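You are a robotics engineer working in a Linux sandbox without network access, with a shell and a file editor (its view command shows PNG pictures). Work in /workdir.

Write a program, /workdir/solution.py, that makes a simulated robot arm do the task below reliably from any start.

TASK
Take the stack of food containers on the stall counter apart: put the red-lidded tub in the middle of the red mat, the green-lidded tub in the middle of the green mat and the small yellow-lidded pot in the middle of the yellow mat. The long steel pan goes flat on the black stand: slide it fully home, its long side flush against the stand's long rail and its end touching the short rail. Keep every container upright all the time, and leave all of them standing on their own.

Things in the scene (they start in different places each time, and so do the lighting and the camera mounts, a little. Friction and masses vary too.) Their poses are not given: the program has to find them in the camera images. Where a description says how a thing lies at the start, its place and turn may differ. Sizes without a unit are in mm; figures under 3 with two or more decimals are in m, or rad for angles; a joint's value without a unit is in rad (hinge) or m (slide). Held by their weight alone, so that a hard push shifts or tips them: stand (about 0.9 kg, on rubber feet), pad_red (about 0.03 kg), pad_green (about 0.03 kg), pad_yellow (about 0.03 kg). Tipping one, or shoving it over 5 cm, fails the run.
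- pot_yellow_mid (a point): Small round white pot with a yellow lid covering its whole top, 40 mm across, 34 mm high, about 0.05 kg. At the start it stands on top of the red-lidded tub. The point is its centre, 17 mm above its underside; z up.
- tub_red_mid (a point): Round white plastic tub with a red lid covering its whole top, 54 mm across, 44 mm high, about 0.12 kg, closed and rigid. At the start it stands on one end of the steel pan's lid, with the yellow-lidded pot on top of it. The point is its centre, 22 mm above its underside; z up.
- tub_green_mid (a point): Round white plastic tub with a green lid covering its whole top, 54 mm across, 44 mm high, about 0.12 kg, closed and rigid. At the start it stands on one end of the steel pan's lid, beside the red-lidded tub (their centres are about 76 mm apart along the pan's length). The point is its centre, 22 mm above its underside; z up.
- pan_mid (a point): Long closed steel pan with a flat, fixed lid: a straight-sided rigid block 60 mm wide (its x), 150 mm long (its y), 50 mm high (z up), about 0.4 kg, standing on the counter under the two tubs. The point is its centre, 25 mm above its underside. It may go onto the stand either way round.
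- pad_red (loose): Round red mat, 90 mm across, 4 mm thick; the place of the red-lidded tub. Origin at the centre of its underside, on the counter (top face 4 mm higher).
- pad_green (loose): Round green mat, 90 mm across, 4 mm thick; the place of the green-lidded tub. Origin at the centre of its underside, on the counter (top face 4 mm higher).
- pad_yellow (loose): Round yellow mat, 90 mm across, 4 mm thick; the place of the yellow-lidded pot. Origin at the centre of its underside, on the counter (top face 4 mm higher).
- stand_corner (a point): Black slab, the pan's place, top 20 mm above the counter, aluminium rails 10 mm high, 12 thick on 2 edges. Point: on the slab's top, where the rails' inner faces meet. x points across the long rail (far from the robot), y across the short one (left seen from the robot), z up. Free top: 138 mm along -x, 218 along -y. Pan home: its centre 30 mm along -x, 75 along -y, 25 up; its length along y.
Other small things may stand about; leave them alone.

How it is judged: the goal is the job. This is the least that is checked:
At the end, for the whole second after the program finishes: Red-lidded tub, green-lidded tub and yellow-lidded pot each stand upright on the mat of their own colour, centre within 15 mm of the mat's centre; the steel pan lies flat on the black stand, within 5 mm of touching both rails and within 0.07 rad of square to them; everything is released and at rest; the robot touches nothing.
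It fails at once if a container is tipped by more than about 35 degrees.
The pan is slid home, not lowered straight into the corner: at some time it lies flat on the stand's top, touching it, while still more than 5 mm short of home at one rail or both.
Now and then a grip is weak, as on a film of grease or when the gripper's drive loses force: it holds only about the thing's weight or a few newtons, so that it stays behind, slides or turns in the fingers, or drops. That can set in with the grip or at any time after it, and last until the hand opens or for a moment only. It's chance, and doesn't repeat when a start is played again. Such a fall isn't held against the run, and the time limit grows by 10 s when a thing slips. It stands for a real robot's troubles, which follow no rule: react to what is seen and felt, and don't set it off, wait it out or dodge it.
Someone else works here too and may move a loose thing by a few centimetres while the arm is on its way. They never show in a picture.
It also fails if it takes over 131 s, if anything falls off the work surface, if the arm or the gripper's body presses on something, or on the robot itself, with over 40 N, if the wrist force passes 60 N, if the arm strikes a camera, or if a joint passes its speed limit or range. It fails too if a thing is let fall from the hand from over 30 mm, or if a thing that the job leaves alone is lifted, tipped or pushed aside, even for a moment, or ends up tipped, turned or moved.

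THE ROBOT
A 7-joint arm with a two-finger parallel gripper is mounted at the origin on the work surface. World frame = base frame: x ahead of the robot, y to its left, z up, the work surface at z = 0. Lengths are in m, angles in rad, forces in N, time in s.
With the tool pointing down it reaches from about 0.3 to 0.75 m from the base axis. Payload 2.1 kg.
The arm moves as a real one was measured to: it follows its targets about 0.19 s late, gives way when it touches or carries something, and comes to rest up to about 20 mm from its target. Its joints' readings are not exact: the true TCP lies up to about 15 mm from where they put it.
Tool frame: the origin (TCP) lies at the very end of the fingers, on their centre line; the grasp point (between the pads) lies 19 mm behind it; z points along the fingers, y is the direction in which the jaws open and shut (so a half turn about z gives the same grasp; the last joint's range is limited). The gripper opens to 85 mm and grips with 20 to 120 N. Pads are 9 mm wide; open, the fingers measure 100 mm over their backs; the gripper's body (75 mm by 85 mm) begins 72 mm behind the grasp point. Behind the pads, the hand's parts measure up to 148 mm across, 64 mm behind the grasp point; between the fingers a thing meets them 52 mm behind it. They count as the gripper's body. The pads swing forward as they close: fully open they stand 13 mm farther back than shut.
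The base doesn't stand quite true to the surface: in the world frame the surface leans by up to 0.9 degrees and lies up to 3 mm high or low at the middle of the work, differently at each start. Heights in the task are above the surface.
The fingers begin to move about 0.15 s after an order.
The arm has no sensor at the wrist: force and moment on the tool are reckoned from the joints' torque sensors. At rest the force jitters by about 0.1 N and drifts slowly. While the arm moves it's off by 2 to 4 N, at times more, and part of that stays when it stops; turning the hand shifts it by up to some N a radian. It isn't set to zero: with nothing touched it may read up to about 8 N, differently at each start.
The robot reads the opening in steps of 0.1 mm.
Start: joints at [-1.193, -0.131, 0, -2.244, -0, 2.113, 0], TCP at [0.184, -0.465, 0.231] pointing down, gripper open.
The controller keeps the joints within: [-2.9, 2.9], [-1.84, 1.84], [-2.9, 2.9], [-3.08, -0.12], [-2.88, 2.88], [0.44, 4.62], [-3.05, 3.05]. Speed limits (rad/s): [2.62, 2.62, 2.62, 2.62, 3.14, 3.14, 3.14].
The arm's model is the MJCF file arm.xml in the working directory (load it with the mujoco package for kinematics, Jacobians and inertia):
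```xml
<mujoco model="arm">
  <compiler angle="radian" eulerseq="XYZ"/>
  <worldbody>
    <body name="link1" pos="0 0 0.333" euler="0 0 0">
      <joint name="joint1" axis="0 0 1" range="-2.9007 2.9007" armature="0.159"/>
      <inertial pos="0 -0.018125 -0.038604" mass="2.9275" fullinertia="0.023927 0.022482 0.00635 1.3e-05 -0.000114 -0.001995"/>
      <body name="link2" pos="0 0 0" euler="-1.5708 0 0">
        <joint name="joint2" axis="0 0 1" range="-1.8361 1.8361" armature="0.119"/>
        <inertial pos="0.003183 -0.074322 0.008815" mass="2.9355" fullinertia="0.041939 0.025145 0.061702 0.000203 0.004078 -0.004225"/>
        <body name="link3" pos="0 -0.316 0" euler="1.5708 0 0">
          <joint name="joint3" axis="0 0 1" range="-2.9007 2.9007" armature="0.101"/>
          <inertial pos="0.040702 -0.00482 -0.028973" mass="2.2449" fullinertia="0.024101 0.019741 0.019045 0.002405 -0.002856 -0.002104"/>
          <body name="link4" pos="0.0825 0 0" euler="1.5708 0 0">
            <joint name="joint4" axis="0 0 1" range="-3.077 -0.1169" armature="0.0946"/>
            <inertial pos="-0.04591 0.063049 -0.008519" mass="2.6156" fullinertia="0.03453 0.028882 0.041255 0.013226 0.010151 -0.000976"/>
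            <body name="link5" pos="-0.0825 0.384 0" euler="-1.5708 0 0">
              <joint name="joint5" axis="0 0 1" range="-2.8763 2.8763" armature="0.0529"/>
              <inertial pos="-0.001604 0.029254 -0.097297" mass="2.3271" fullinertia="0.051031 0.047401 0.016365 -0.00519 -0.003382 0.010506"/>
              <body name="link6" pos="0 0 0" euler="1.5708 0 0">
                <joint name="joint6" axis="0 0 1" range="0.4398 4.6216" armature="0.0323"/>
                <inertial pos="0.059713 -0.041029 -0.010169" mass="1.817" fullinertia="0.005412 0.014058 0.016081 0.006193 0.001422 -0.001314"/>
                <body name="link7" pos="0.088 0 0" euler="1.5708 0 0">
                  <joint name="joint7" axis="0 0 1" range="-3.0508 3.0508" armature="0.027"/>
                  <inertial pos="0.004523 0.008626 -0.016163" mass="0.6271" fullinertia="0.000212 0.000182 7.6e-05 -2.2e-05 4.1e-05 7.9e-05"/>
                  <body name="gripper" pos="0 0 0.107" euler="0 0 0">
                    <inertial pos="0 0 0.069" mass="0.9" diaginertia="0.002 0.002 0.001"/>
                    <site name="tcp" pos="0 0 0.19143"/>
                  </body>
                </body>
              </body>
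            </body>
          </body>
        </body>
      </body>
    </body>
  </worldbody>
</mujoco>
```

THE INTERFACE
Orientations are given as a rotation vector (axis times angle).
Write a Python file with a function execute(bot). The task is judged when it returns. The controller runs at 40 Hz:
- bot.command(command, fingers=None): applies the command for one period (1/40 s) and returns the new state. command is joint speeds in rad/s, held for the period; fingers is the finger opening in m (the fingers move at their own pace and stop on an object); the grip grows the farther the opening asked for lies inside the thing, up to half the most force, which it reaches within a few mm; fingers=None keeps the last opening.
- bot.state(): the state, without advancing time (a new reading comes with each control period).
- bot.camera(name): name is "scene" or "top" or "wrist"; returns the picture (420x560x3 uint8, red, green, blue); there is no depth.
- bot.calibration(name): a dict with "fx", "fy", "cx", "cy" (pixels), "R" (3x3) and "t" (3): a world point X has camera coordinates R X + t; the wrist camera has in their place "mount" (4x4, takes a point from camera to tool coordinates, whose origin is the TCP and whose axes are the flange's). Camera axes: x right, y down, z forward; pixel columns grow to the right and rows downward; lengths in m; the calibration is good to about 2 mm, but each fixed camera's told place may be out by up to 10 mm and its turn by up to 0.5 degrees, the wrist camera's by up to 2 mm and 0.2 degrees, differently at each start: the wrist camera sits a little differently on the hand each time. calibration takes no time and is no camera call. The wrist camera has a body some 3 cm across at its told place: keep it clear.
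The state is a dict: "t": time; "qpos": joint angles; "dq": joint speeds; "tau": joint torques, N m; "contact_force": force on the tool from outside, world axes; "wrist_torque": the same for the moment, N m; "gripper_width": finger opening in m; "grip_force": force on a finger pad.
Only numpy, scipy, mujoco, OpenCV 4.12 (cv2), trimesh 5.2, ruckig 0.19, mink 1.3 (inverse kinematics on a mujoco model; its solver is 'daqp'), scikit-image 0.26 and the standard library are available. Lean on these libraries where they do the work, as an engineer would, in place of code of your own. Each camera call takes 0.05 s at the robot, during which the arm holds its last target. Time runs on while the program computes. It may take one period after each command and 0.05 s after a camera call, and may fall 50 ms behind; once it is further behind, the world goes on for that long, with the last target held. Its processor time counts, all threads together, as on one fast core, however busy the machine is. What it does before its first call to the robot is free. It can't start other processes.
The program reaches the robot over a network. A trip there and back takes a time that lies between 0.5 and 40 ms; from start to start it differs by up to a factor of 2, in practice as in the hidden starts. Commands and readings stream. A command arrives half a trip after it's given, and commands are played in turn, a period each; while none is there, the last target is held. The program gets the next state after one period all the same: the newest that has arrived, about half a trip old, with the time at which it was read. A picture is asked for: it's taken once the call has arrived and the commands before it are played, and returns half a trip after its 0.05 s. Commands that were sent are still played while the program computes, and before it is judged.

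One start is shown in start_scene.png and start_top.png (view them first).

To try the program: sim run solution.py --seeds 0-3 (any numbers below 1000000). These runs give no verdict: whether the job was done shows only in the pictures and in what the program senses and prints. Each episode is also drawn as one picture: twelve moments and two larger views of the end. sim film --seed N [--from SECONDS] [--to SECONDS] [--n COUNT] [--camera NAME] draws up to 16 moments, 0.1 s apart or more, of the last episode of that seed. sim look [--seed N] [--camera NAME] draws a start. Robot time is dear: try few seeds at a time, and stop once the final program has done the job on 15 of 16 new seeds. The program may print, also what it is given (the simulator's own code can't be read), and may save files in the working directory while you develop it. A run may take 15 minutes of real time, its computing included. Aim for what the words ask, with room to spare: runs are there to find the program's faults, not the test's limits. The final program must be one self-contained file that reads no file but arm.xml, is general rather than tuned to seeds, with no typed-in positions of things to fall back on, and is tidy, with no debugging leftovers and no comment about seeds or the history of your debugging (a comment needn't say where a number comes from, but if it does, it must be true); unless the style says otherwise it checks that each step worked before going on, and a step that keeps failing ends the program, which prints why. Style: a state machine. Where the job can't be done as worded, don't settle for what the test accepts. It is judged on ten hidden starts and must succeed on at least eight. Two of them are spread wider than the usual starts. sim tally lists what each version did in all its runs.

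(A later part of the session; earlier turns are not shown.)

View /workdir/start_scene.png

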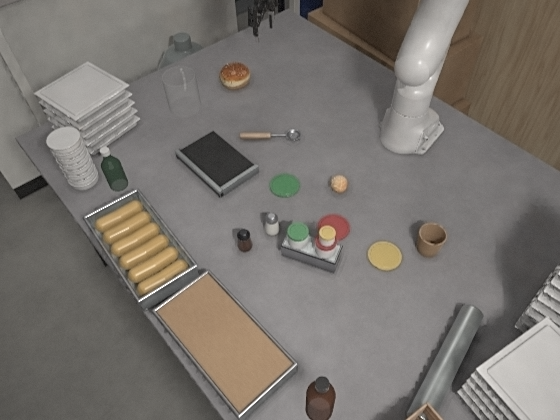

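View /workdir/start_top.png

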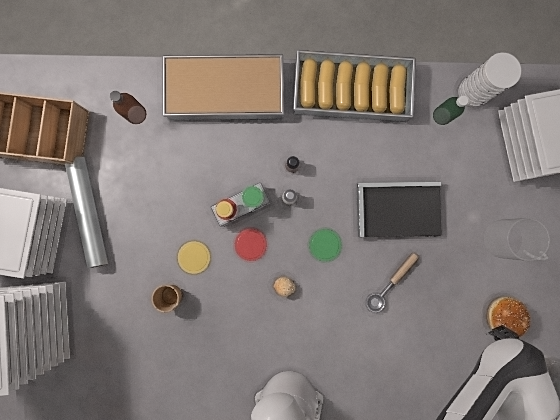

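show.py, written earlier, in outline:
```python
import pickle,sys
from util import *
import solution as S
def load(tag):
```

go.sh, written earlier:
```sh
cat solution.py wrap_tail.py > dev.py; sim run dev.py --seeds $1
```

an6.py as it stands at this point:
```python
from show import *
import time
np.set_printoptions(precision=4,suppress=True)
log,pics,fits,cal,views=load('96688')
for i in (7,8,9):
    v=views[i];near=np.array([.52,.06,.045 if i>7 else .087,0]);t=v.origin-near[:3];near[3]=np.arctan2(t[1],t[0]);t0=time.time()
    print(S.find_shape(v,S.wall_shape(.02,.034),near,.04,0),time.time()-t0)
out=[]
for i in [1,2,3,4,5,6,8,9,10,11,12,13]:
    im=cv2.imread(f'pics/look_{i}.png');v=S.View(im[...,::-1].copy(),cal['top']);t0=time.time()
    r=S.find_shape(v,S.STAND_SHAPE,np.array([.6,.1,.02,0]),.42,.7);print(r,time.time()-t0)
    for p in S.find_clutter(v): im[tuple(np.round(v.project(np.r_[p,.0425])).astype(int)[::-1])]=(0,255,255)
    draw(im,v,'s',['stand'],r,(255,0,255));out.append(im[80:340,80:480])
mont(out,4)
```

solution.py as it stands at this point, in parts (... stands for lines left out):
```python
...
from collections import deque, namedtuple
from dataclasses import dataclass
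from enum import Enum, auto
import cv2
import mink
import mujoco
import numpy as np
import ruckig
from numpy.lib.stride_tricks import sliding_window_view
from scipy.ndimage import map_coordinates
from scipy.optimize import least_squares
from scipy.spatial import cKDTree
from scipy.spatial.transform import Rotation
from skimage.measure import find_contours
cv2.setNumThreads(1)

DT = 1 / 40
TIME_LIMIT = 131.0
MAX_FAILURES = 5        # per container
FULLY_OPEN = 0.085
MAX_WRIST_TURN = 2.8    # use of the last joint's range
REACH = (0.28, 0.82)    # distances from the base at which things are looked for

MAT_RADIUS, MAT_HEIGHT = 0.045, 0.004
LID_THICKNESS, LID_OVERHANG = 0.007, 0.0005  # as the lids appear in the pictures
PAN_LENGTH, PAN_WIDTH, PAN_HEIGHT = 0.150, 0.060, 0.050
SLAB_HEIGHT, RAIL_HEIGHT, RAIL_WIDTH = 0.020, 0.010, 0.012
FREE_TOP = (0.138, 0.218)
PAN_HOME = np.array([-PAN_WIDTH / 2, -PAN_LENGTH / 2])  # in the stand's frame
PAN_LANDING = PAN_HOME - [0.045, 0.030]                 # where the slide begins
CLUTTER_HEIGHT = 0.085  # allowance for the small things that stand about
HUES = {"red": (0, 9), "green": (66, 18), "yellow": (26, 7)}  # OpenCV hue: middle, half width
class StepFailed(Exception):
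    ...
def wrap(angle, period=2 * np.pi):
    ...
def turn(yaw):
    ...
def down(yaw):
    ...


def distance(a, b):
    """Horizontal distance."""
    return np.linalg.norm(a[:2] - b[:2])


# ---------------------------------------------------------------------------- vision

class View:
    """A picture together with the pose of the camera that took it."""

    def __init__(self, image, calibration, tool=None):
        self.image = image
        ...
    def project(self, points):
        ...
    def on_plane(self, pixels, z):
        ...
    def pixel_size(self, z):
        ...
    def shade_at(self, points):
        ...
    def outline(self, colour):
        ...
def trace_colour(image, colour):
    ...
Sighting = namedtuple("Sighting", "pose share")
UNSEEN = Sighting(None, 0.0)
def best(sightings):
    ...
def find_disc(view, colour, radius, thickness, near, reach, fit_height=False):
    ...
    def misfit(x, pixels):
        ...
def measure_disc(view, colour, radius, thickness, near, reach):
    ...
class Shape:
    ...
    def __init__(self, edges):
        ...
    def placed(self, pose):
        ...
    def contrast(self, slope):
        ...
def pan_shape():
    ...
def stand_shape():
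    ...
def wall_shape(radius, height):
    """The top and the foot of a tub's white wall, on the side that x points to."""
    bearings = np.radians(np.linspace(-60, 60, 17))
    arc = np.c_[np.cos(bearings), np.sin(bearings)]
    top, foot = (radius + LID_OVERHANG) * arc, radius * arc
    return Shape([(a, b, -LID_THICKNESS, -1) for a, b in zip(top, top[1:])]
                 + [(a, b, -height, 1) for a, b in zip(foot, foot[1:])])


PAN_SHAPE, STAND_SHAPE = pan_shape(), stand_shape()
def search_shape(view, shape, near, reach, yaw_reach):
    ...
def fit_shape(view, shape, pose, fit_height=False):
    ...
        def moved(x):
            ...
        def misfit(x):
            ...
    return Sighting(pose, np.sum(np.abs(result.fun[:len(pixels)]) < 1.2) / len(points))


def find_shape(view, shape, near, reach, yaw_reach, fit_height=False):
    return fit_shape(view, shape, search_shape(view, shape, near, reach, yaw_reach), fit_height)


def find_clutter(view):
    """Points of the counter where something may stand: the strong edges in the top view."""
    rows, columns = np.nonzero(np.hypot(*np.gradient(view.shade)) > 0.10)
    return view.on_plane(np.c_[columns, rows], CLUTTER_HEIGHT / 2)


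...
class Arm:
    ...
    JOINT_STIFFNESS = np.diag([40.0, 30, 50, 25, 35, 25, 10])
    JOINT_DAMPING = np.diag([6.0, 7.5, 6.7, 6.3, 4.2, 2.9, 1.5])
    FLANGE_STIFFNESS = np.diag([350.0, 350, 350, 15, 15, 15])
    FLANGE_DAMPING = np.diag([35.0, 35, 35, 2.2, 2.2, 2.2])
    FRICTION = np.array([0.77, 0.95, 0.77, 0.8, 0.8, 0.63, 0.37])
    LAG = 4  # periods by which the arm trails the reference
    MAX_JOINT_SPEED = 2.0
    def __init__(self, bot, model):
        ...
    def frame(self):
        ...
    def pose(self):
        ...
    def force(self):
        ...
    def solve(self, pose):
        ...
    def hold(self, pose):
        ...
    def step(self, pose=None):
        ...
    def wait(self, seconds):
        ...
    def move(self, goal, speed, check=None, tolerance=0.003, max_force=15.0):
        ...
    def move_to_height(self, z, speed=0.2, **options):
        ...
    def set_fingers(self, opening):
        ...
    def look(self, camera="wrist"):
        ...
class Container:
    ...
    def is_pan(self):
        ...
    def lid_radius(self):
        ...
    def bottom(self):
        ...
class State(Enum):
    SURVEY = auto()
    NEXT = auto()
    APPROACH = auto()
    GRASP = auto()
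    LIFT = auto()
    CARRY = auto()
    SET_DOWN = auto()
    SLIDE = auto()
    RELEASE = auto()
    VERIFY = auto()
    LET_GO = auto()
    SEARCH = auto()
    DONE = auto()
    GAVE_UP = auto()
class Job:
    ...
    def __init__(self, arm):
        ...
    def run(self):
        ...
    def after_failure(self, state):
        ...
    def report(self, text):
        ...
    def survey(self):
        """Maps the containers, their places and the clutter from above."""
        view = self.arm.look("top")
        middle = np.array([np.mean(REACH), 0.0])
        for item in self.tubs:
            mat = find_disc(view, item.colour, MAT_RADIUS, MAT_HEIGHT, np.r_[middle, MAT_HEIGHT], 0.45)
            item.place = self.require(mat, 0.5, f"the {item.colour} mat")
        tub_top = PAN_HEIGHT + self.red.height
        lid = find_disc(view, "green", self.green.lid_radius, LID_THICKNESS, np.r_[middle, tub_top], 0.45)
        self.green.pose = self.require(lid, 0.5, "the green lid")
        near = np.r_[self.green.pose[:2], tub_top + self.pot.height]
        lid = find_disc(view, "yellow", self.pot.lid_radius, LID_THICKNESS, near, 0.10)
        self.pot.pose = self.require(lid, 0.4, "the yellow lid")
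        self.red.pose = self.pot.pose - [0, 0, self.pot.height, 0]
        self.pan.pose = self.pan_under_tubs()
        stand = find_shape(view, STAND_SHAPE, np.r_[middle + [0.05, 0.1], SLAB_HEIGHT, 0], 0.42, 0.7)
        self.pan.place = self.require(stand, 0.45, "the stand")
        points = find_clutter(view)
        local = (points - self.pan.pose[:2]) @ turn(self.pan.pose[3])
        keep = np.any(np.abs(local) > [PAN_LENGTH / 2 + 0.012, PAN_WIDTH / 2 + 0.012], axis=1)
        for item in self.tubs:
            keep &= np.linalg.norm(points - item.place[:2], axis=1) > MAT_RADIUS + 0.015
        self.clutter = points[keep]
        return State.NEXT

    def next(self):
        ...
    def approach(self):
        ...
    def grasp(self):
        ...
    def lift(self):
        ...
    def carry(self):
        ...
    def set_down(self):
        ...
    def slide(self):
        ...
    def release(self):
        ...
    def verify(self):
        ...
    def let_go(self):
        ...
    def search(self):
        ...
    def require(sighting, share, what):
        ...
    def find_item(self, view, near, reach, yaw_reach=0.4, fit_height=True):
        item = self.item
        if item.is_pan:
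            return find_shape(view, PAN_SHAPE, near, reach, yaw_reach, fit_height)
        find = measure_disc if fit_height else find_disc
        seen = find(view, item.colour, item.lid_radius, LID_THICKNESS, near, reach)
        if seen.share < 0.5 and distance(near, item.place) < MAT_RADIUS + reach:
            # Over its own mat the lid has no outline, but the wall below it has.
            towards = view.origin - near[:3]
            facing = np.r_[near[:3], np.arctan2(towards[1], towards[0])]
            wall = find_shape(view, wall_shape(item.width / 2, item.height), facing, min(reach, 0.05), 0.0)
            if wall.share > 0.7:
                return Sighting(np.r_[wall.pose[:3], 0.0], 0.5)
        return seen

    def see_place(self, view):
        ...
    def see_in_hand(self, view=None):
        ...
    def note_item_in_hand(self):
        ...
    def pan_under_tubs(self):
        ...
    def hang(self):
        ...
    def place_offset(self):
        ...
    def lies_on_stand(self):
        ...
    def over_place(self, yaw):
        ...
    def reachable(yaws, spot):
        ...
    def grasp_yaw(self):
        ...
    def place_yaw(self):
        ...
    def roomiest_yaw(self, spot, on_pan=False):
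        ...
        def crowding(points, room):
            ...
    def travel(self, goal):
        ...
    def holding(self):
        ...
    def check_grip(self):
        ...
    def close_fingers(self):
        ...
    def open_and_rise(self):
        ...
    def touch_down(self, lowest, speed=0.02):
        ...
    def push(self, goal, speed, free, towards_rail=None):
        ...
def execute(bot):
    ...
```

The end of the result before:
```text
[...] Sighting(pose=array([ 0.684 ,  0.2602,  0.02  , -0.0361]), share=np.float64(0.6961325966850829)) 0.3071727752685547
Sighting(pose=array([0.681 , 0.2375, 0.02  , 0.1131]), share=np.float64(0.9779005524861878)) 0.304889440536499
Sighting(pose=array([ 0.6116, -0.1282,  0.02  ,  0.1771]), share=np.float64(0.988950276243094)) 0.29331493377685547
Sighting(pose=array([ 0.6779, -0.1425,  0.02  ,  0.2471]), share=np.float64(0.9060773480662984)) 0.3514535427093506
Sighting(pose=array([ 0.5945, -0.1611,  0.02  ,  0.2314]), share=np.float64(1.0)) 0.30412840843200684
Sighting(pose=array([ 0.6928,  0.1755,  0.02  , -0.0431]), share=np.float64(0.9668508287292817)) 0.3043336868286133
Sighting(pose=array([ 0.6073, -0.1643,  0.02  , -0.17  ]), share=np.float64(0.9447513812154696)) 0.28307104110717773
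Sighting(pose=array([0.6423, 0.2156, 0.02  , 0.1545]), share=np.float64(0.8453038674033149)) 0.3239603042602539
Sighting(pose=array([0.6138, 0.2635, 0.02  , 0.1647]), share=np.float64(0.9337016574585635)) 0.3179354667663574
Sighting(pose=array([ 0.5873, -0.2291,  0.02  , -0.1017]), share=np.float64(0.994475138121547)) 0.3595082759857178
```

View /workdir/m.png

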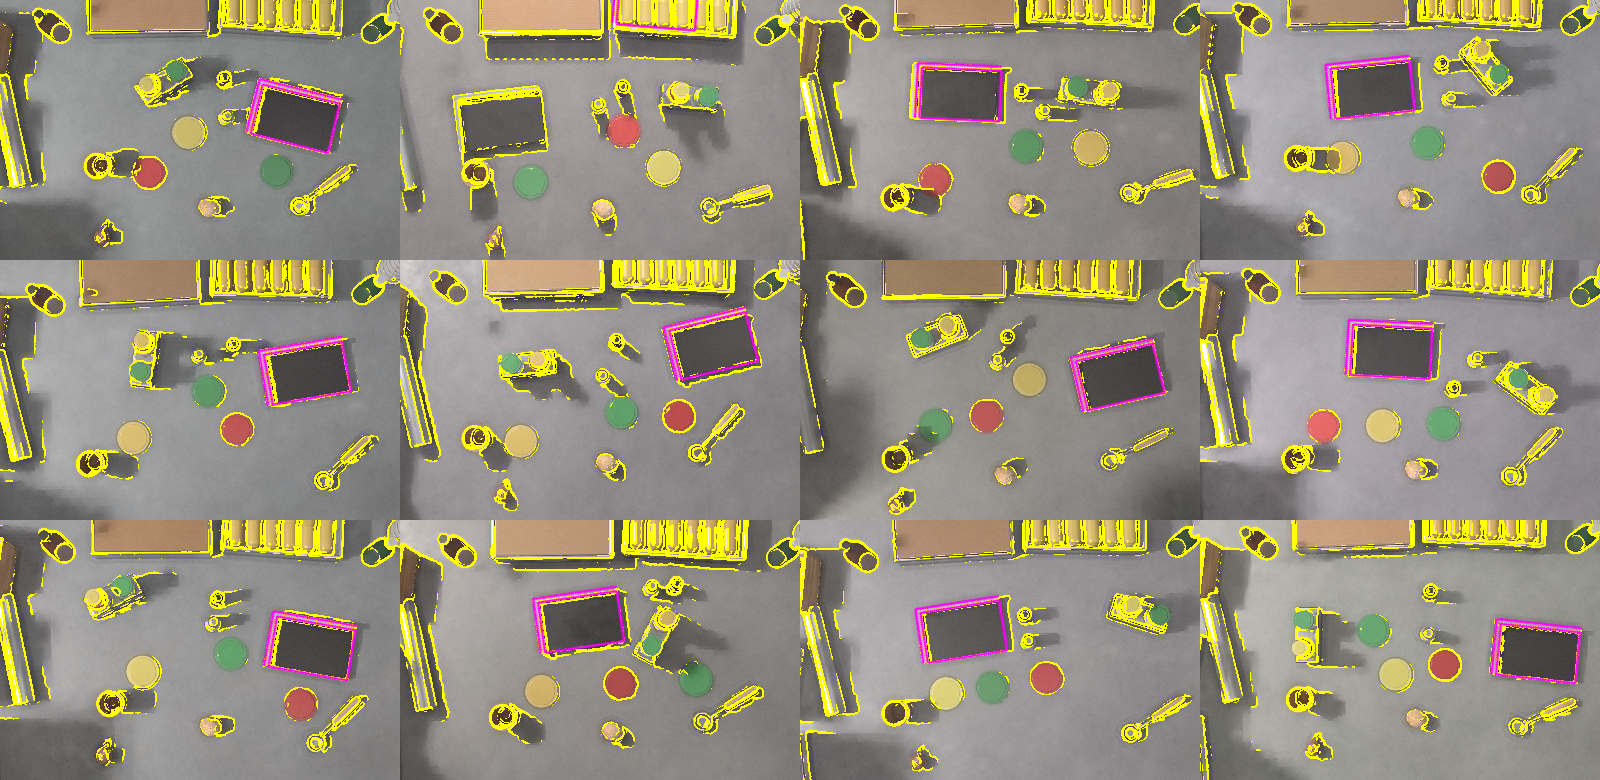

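```bash
cd /workdir; python - <<'E'
s=open('solution.py').read()
def rep(a,b):
    global s
    assert s.count(a)==1,a
    s=s.replace(a,b)
rep('''def find_clutter''','''def find_stand(view):
    """Tries the stand's outline on the darkest wide patches within reach in the top view."""
    size = int(0.8 * FREE_TOP[0] / view.pixel_size(SLAB_HEIGHT))
    brightness = cv2.blur(view.image.max(axis=2), (size, size))[::4, ::4].ravel()
    pixels = np.mgrid[:view.image.shape[0]:4, :view.image.shape[1]:4].reshape(2, -1)[::-1].T
    spots = view.on_plane(pixels, SLAB_HEIGHT)
    left = in_reach(spots)
    sightings = []
    for _ in range(4):
        spot = spots[left][brightness[left].argmin()]
        left &= np.linalg.norm(spots - spot, axis=1) > 0.12
        corner = np.r_[spot + np.divide(FREE_TOP, 2), SLAB_HEIGHT, 0.0]
        sightings.append(find_shape(view, STAND_SHAPE, corner, 0.11, 0.7))
    return best(sightings)


def find_clutter''')
rep('''# ---------------------------------------------------------------------------- vision''','''def in_reach(spots):
    """Which points lie in front of the robot, where the hand can get at them."""
    radii = np.linalg.norm(spots, axis=-1)
    return (radii > REACH[0]) & (radii < REACH[1]) & (spots[..., 0] > np.abs(spots[..., 1]) / 2)


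# ---------------------------------------------------------------------------- vision''')
rep("REACH = (0.28, 0.82)","REACH = (0.30, 0.78)")
rep('''        stand = find_shape(view, STAND_SHAPE, np.r_[middle + [0.05, 0.1], SLAB_HEIGHT, 0], 0.42, 0.7)
        self.pan.place = self.require(stand, 0.45, "the stand")
''','''        self.pan.place = self.require(find_stand(view), 0.55, "the stand")
''')
open('solution.py','w').write(s)
E
cat > an6.py <<'E'
from show import *
import time
np.set_printoptions(precision=4,suppress=True)
log,pics,fits,cal,views=load('96688')
out=[]
for i,(x,y) in [(7,(240,180)),(8,(235,140)),(9,(230,120))]:
    v=views[i];near=np.array([.52,.06,.045 if i>7 else .086,0]);t=v.origin-near[:3];near[3]=np.arctan2(t[1],t[0]);t0=time.time()
    sh=S.wall_shape(.02,.034);r=S.find_shape(v,sh,near,.04,0);print(r,v.on_plane(np.array([308,225.]),.045))
    im=cv2.resize(v.image[y:y+110,x:x+130,::-1],None,fx=5,fy=5,interpolation=cv2.INTER_CUBIC)
    for p in v.project(sh.placed(r.pose)[0]): cv2.circle(im,tuple(((p-[x,y]+.5)*5).astype(int).tolist()),2,(255,0,255),-1)
    out.append(im)
mont(out,3)
for i in [1,2,3,4,5,6,8,9,10,11,12,13]:
    im=cv2.imread(f'pics/look_{i}.png');v=S.View(im[...,::-1].copy(),cal['top']);t0=time.time()
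    r=S.find_stand(v);print(r,time.time()-t0)
E
OMP_NUM_THREADS=1 python an6.py
```

View /workdir/m.png

```text
Sighting(pose=array([0.5122, 0.063 , 0.086 , 1.758 ]), share=np.float64(0.5625)) [0.5117 0.0778]
Sighting(pose=array([0.514 , 0.0613, 0.045 , 1.7325]), share=np.float64(0.6875)) [0.514 0.063]
Sighting(pose=array([0.514 , 0.058 , 0.045 , 1.7142]), share=np.float64(0.625)) [0.5183 0.0379]
Sighting(pose=array([ 0.64  , -0.1254,  0.02  , -0.241 ]), share=np.float64(1.0)) 0.28154778480529785
Sighting(pose=array([0.5676, 0.4211, 0.02  , 0.1289]), share=np.float64(0.4696132596685083)) 0.2597184181213379
Sighting(pose=array([ 0.6842,  0.2728,  0.02  , -0.034 ]), share=np.float64(0.8729281767955801)) 0.2565927505493164
Sighting(pose=array([0.681 , 0.2374, 0.02  , 0.1128]), share=np.float64(0.9779005524861878)) 0.24294734001159668
Sighting(pose=array([ 0.6116, -0.1282,  0.02  ,  0.177 ]), share=np.float64(0.994475138121547)) 0.23487281799316406
Sighting(pose=array([ 0.6779, -0.1425,  0.02  ,  0.2474]), share=np.float64(0.9060773480662984)) 0.23579001426696777
Sighting(pose=array([ 0.5946, -0.1611,  0.02  ,  0.2314]), share=np.float64(1.0)) 0.23667526245117188
Sighting(pose=array([ 0.6928,  0.1754,  0.02  , -0.0434]), share=np.float64(0.9668508287292817)) 0.2307729721069336
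Sighting(pose=array([ 0.6073, -0.1643,  0.02  , -0.1697]), share=np.float64(0.9558011049723757)) 0.24006032943725586
Sighting(pose=array([0.6423, 0.2155, 0.02  , 0.1543]), share=np.float64(0.850828729281768)) 0.24636435508728027
Sighting(pose=array([0.6138, 0.2634, 0.02  , 0.1648]), share=np.float64(0.9337016574585635)) 0.24535274505615234
Sighting(pose=array([ 0.5873, -0.2291,  0.02  , -0.1016]), share=np.float64(0.994475138121547)) 0.2434699535369873
```

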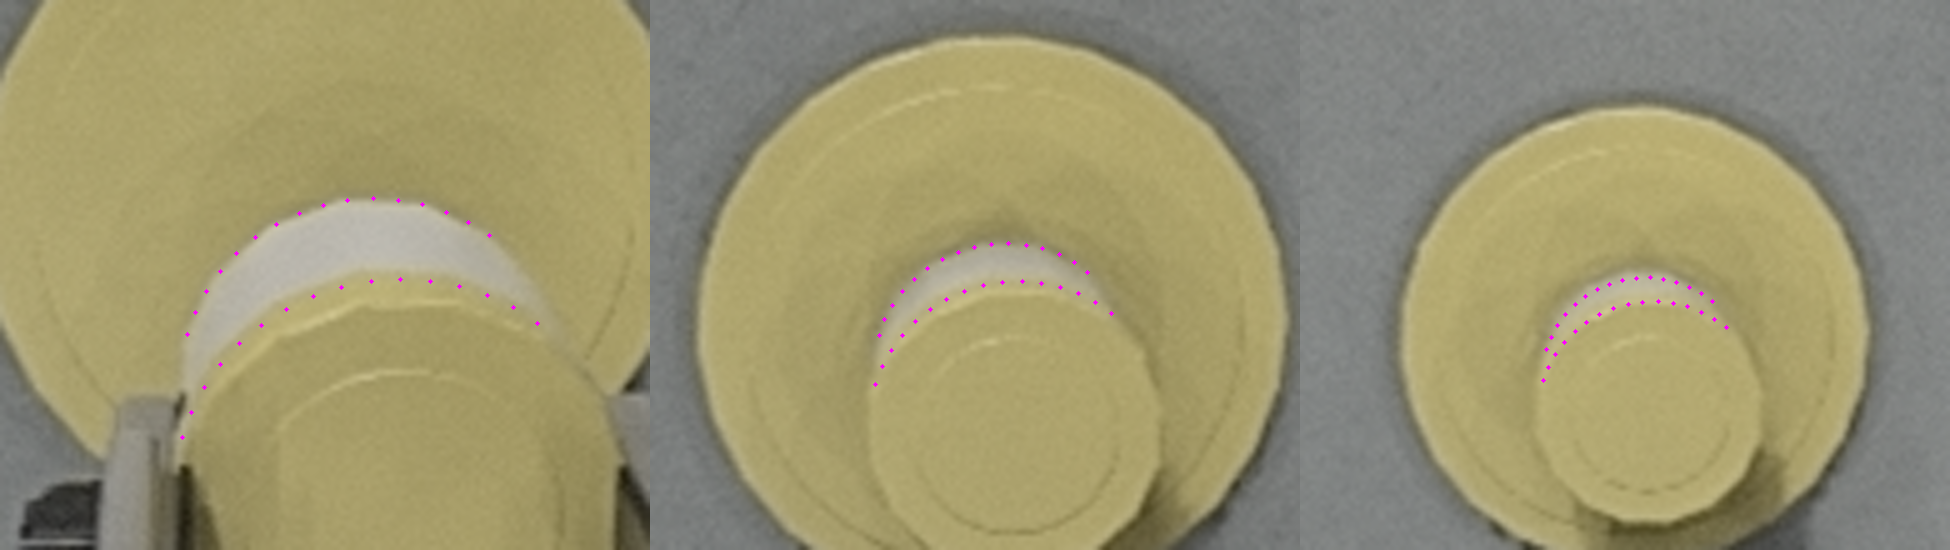

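```bash
cd /workdir; python - <<'E'
s=open('solution.py').read()
def rep(a,b):
    global s
    assert s.count(a)==1,a
    s=s.replace(a,b)
rep("LID_THICKNESS, LID_OVERHANG = 0.007, 0.0005  # as the lids appear in the pictures","LID_THICKNESS, LID_OVERHANG, FOOT_TAPER = 0.007, 0.0005, 0.001  # as the tubs appear in the pictures")
rep("* arc, radius * arc","* arc, (radius - FOOT_TAPER) * arc")
rep("wall.share > 0.7","wall.share > 0.55")
rep('find_stand(view), 0.55','find_stand(view), 0.45')
open('solution.py','w').write(s)
E
sh go.sh 0-1
```

```text
seed 0: ran (88.97 s, 1.83 s of it while the program computed)
  peaks (forces smoothed over 0.04 s; joint_speed as a share of its limit): {'wrist_N': 9.32, 'joint_speed': 0.47}
  printed:
       6.9 s  yellow pot: in hand [-1.3  2.  23.6  0. ] slip [ 0.2  0.2 -0.3  0. ]
       8.5 s  yellow pot: place [512.1  67.1  11.6   0. ] 0.75
       9.7 s  yellow pot: place [511.8  68.5  10.6   0. ] 0.75
      11.5 s  yellow pot: touch 0.7
      13.0 s  yellow pot: place [512.5  68.6  11.3   0. ] 1.00
      13.0 s  yellow pot: off its place by [ 1.  -1.8] mm and 0.000 rad
      18.9 s  red tub: in hand [-1.9  2.2 32.3  0. ] slip [-0. -0. -0.  0.]
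      21.4 s  red tub: place [400.9 175.5   4.    0. ] 0.54
      22.6 s  red tub: place [399.3 132.5   9.2   0. ] 0.75
      23.7 s  red tub: place [400.2 178.3  10.1   0. ] 0.83
      24.7 s  red tub: place [398.2 134.1   9.    0. ] 0.71
      25.7 s  red tub: place [400.3 178.3  10.2   0. ] 0.88
      28.3 s  red tub: touch 0.7
      29.9 s  red tub: place [400.4 177.6  10.3   0. ] 0.83
      29.9 s  red tub: off its place by [ 2.2 -0.5] mm and 0.000 rad
      36.1 s  green tub: in hand [-1.4  2.3 32.5  0. ] slip [-0.1 -0.   0.1  0. ]
      39.1 s  green tub: place [ 400.4 -177.7    4.     0. ] 0.54
      40.4 s  green tub: place [ 360.5 -199.     6.9    0. ] 0.92
      41.4 s  green tub: place [ 402.4 -176.2    7.3    0. ] 0.88
      42.4 s  green tub: place [ 359.7 -197.5    5.7    0. ] 0.96
      43.5 s  green tub: place [ 402.9 -176.6    7.7    0. ] 0.83
      46.1 s  green tub: touch 1.3
      47.8 s  green tub: place [ 401.3 -176.9    7.     0. ] 0.83
      47.8 s  green tub: off its place by [ 1.6 -2.1] mm and 0.000 rad
      53.5 s  pan: GRASP failed: it has been moved
      59.9 s  pan: GRASP failed: it has been moved
      66.2 s  pan: GRASP failed: it has been moved
      72.9 s  pan: GRASP failed: it has been moved
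      79.8 s  pan: GRASP failed: it has been moved
      86.0 s  pan: GRASP failed: it has been moved
      87.6 s  pan: giving up
    log 96688
seed 1: ran (125.16 s, 3.23 s of it while the program computed)
  peaks (forces smoothed over 0.04 s; joint_speed as a share of its limit): {'wrist_N': 10.8, 'joint_speed': 0.5}
  printed:
       6.6 s  yellow pot: in hand [-0.4  0.1 21.5  0. ] slip [ 0.2 -0.  -0.2  0. ]
       8.3 s  yellow pot: place [ 419.2 -157.4   10.3    0. ] 0.79
       9.2 s  yellow pot: place [ 419.  -157.1   10.5    0. ] 0.79
      10.3 s  yellow pot: place [ 419.1 -156.1    9.     0. ] 0.75
      12.1 s  yellow pot: touch -0.5
      13.6 s  yellow pot: place [ 420.  -156.5    9.6    0. ] 1.00
      13.6 s  yellow pot: off its place by [ 0.3 -2.1] mm and 0.000 rad
      19.7 s  red tub: in hand [-2.1  0.1 32.1  0. ] slip [-0.1  0.1  0.1  0. ]
      22.1 s  red tub: place [521.2 -48.8   4.    0. ] 0.62
      23.2 s  red tub: place [520.7 -48.2   8.6   0. ] 0.75
      24.4 s  red tub: place [508.8 -93.9   8.9   0. ] 0.71
      26.7 s  red tub: place [555.5 -88.8   8.9   0. ] 0.58
      28.4 s  red tub: place [521.1 -47.1   7.6   0. ] 0.92
      29.7 s  red tub: place [508.3 -90.6   8.8   0. ] 0.71
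      33.8 s  red tub: touch -0.6
      35.4 s  red tub: place [523.6 -45.3   5.8   0. ] 0.75
      35.4 s  red tub: off its place by [-13.7 -51.2] mm and 0.000 rad
      40.0 s  red tub: in hand [-1.8  0.3 35.5  0. ] slip [ 0.3  0.  -0.2  0. ]
      42.1 s  red tub: place [523.9 -46.5   8.    0. ] 0.71
      43.2 s  red tub: place [574.2 -42.4   7.1   0. ] 0.71
      44.8 s  red tub: place [522.7 -44.7   6.7   0. ] 0.88
      45.9 s  red tub: place [536.4   4.7   6.4   0. ] 0.75
      47.1 s  red tub: place [523.1 -44.4   9.1   0. ] 0.92
      49.9 s  red tub: touch 1.8
      51.5 s  red tub: place [523.  -44.5   6.9   0. ] 0.83
      51.5 s  red tub: off its place by [-2.1  0.8] mm and 0.000 rad
      57.6 s  green tub: in hand [ 2.1  0.7 31.8  0. ] slip [-0.  -0.1  0.1  0. ]
      61.3 s  green tub: place [381.7 209.8   7.1   0. ] 0.75
      62.1 s  green tub: place [381.5 209.8   7.4   0. ] 0.71
      63.3 s  green tub: place [408.2 246.7  11.4   0. ] 1.00
      64.7 s  green tub: place [381.3 209.7   8.5   0. ] 0.79
      65.7 s  green tub: place [381.  209.5   8.5   0. ] 0.67
      67.5 s  green tub: touch -2.5
      69.1 s  green tub: place [381.5 209.6   7.2   0. ] 0.88
      69.1 s  green tub: off its place by [-0.5  0.3] mm and 0.000 rad
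      76.3 s  pan: in hand [-3.   0.7 26.7  7.2] slip [0.  0.2 0.8 4.5]
      80.3 s  pan: place [604.9 401.3  15.7 135.2] 0.75
      81.5 s  pan: place [604.3 402.1  14.  134.3] 0.66
      82.5 s  pan: place [604.1 402.9  13.8 136.2] 0.51
      83.9 s  pan: place [604.2 398.4  15.  138.4] 0.39
      85.4 s  pan: touch 7.5
      85.9 s  pan: place [602.9 397.4  18.2 138.8] 0.39
      90.0 s  pan: pushed [  6. -12.]
      91.7 s  pan: pushed [6. 6.]
      91.9 s  pan: pushed [6. 6.]
      94.3 s  pan: place [592.9 399.8  21.3 136.2] 0.54
      94.3 s  pan: off its place by [17.1 -2.6] mm and -0.003 rad
      97.5 s  pan: GRASP failed: it has been moved
     103.7 s  pan: GRASP failed: it has been moved
     109.8 s  pan: GRASP failed: it has been moved
     116.0 s  pan: GRASP failed: it has been moved
     122.2 s  pan: GRASP failed: it has been moved
     123.7 s  pan: giving up
    log 96688
seed 0 drawn, picture: /workdir/pics/film_5_0.png
seed 1 drawn, picture: /workdir/pics/film_5_1.png
2 run
```

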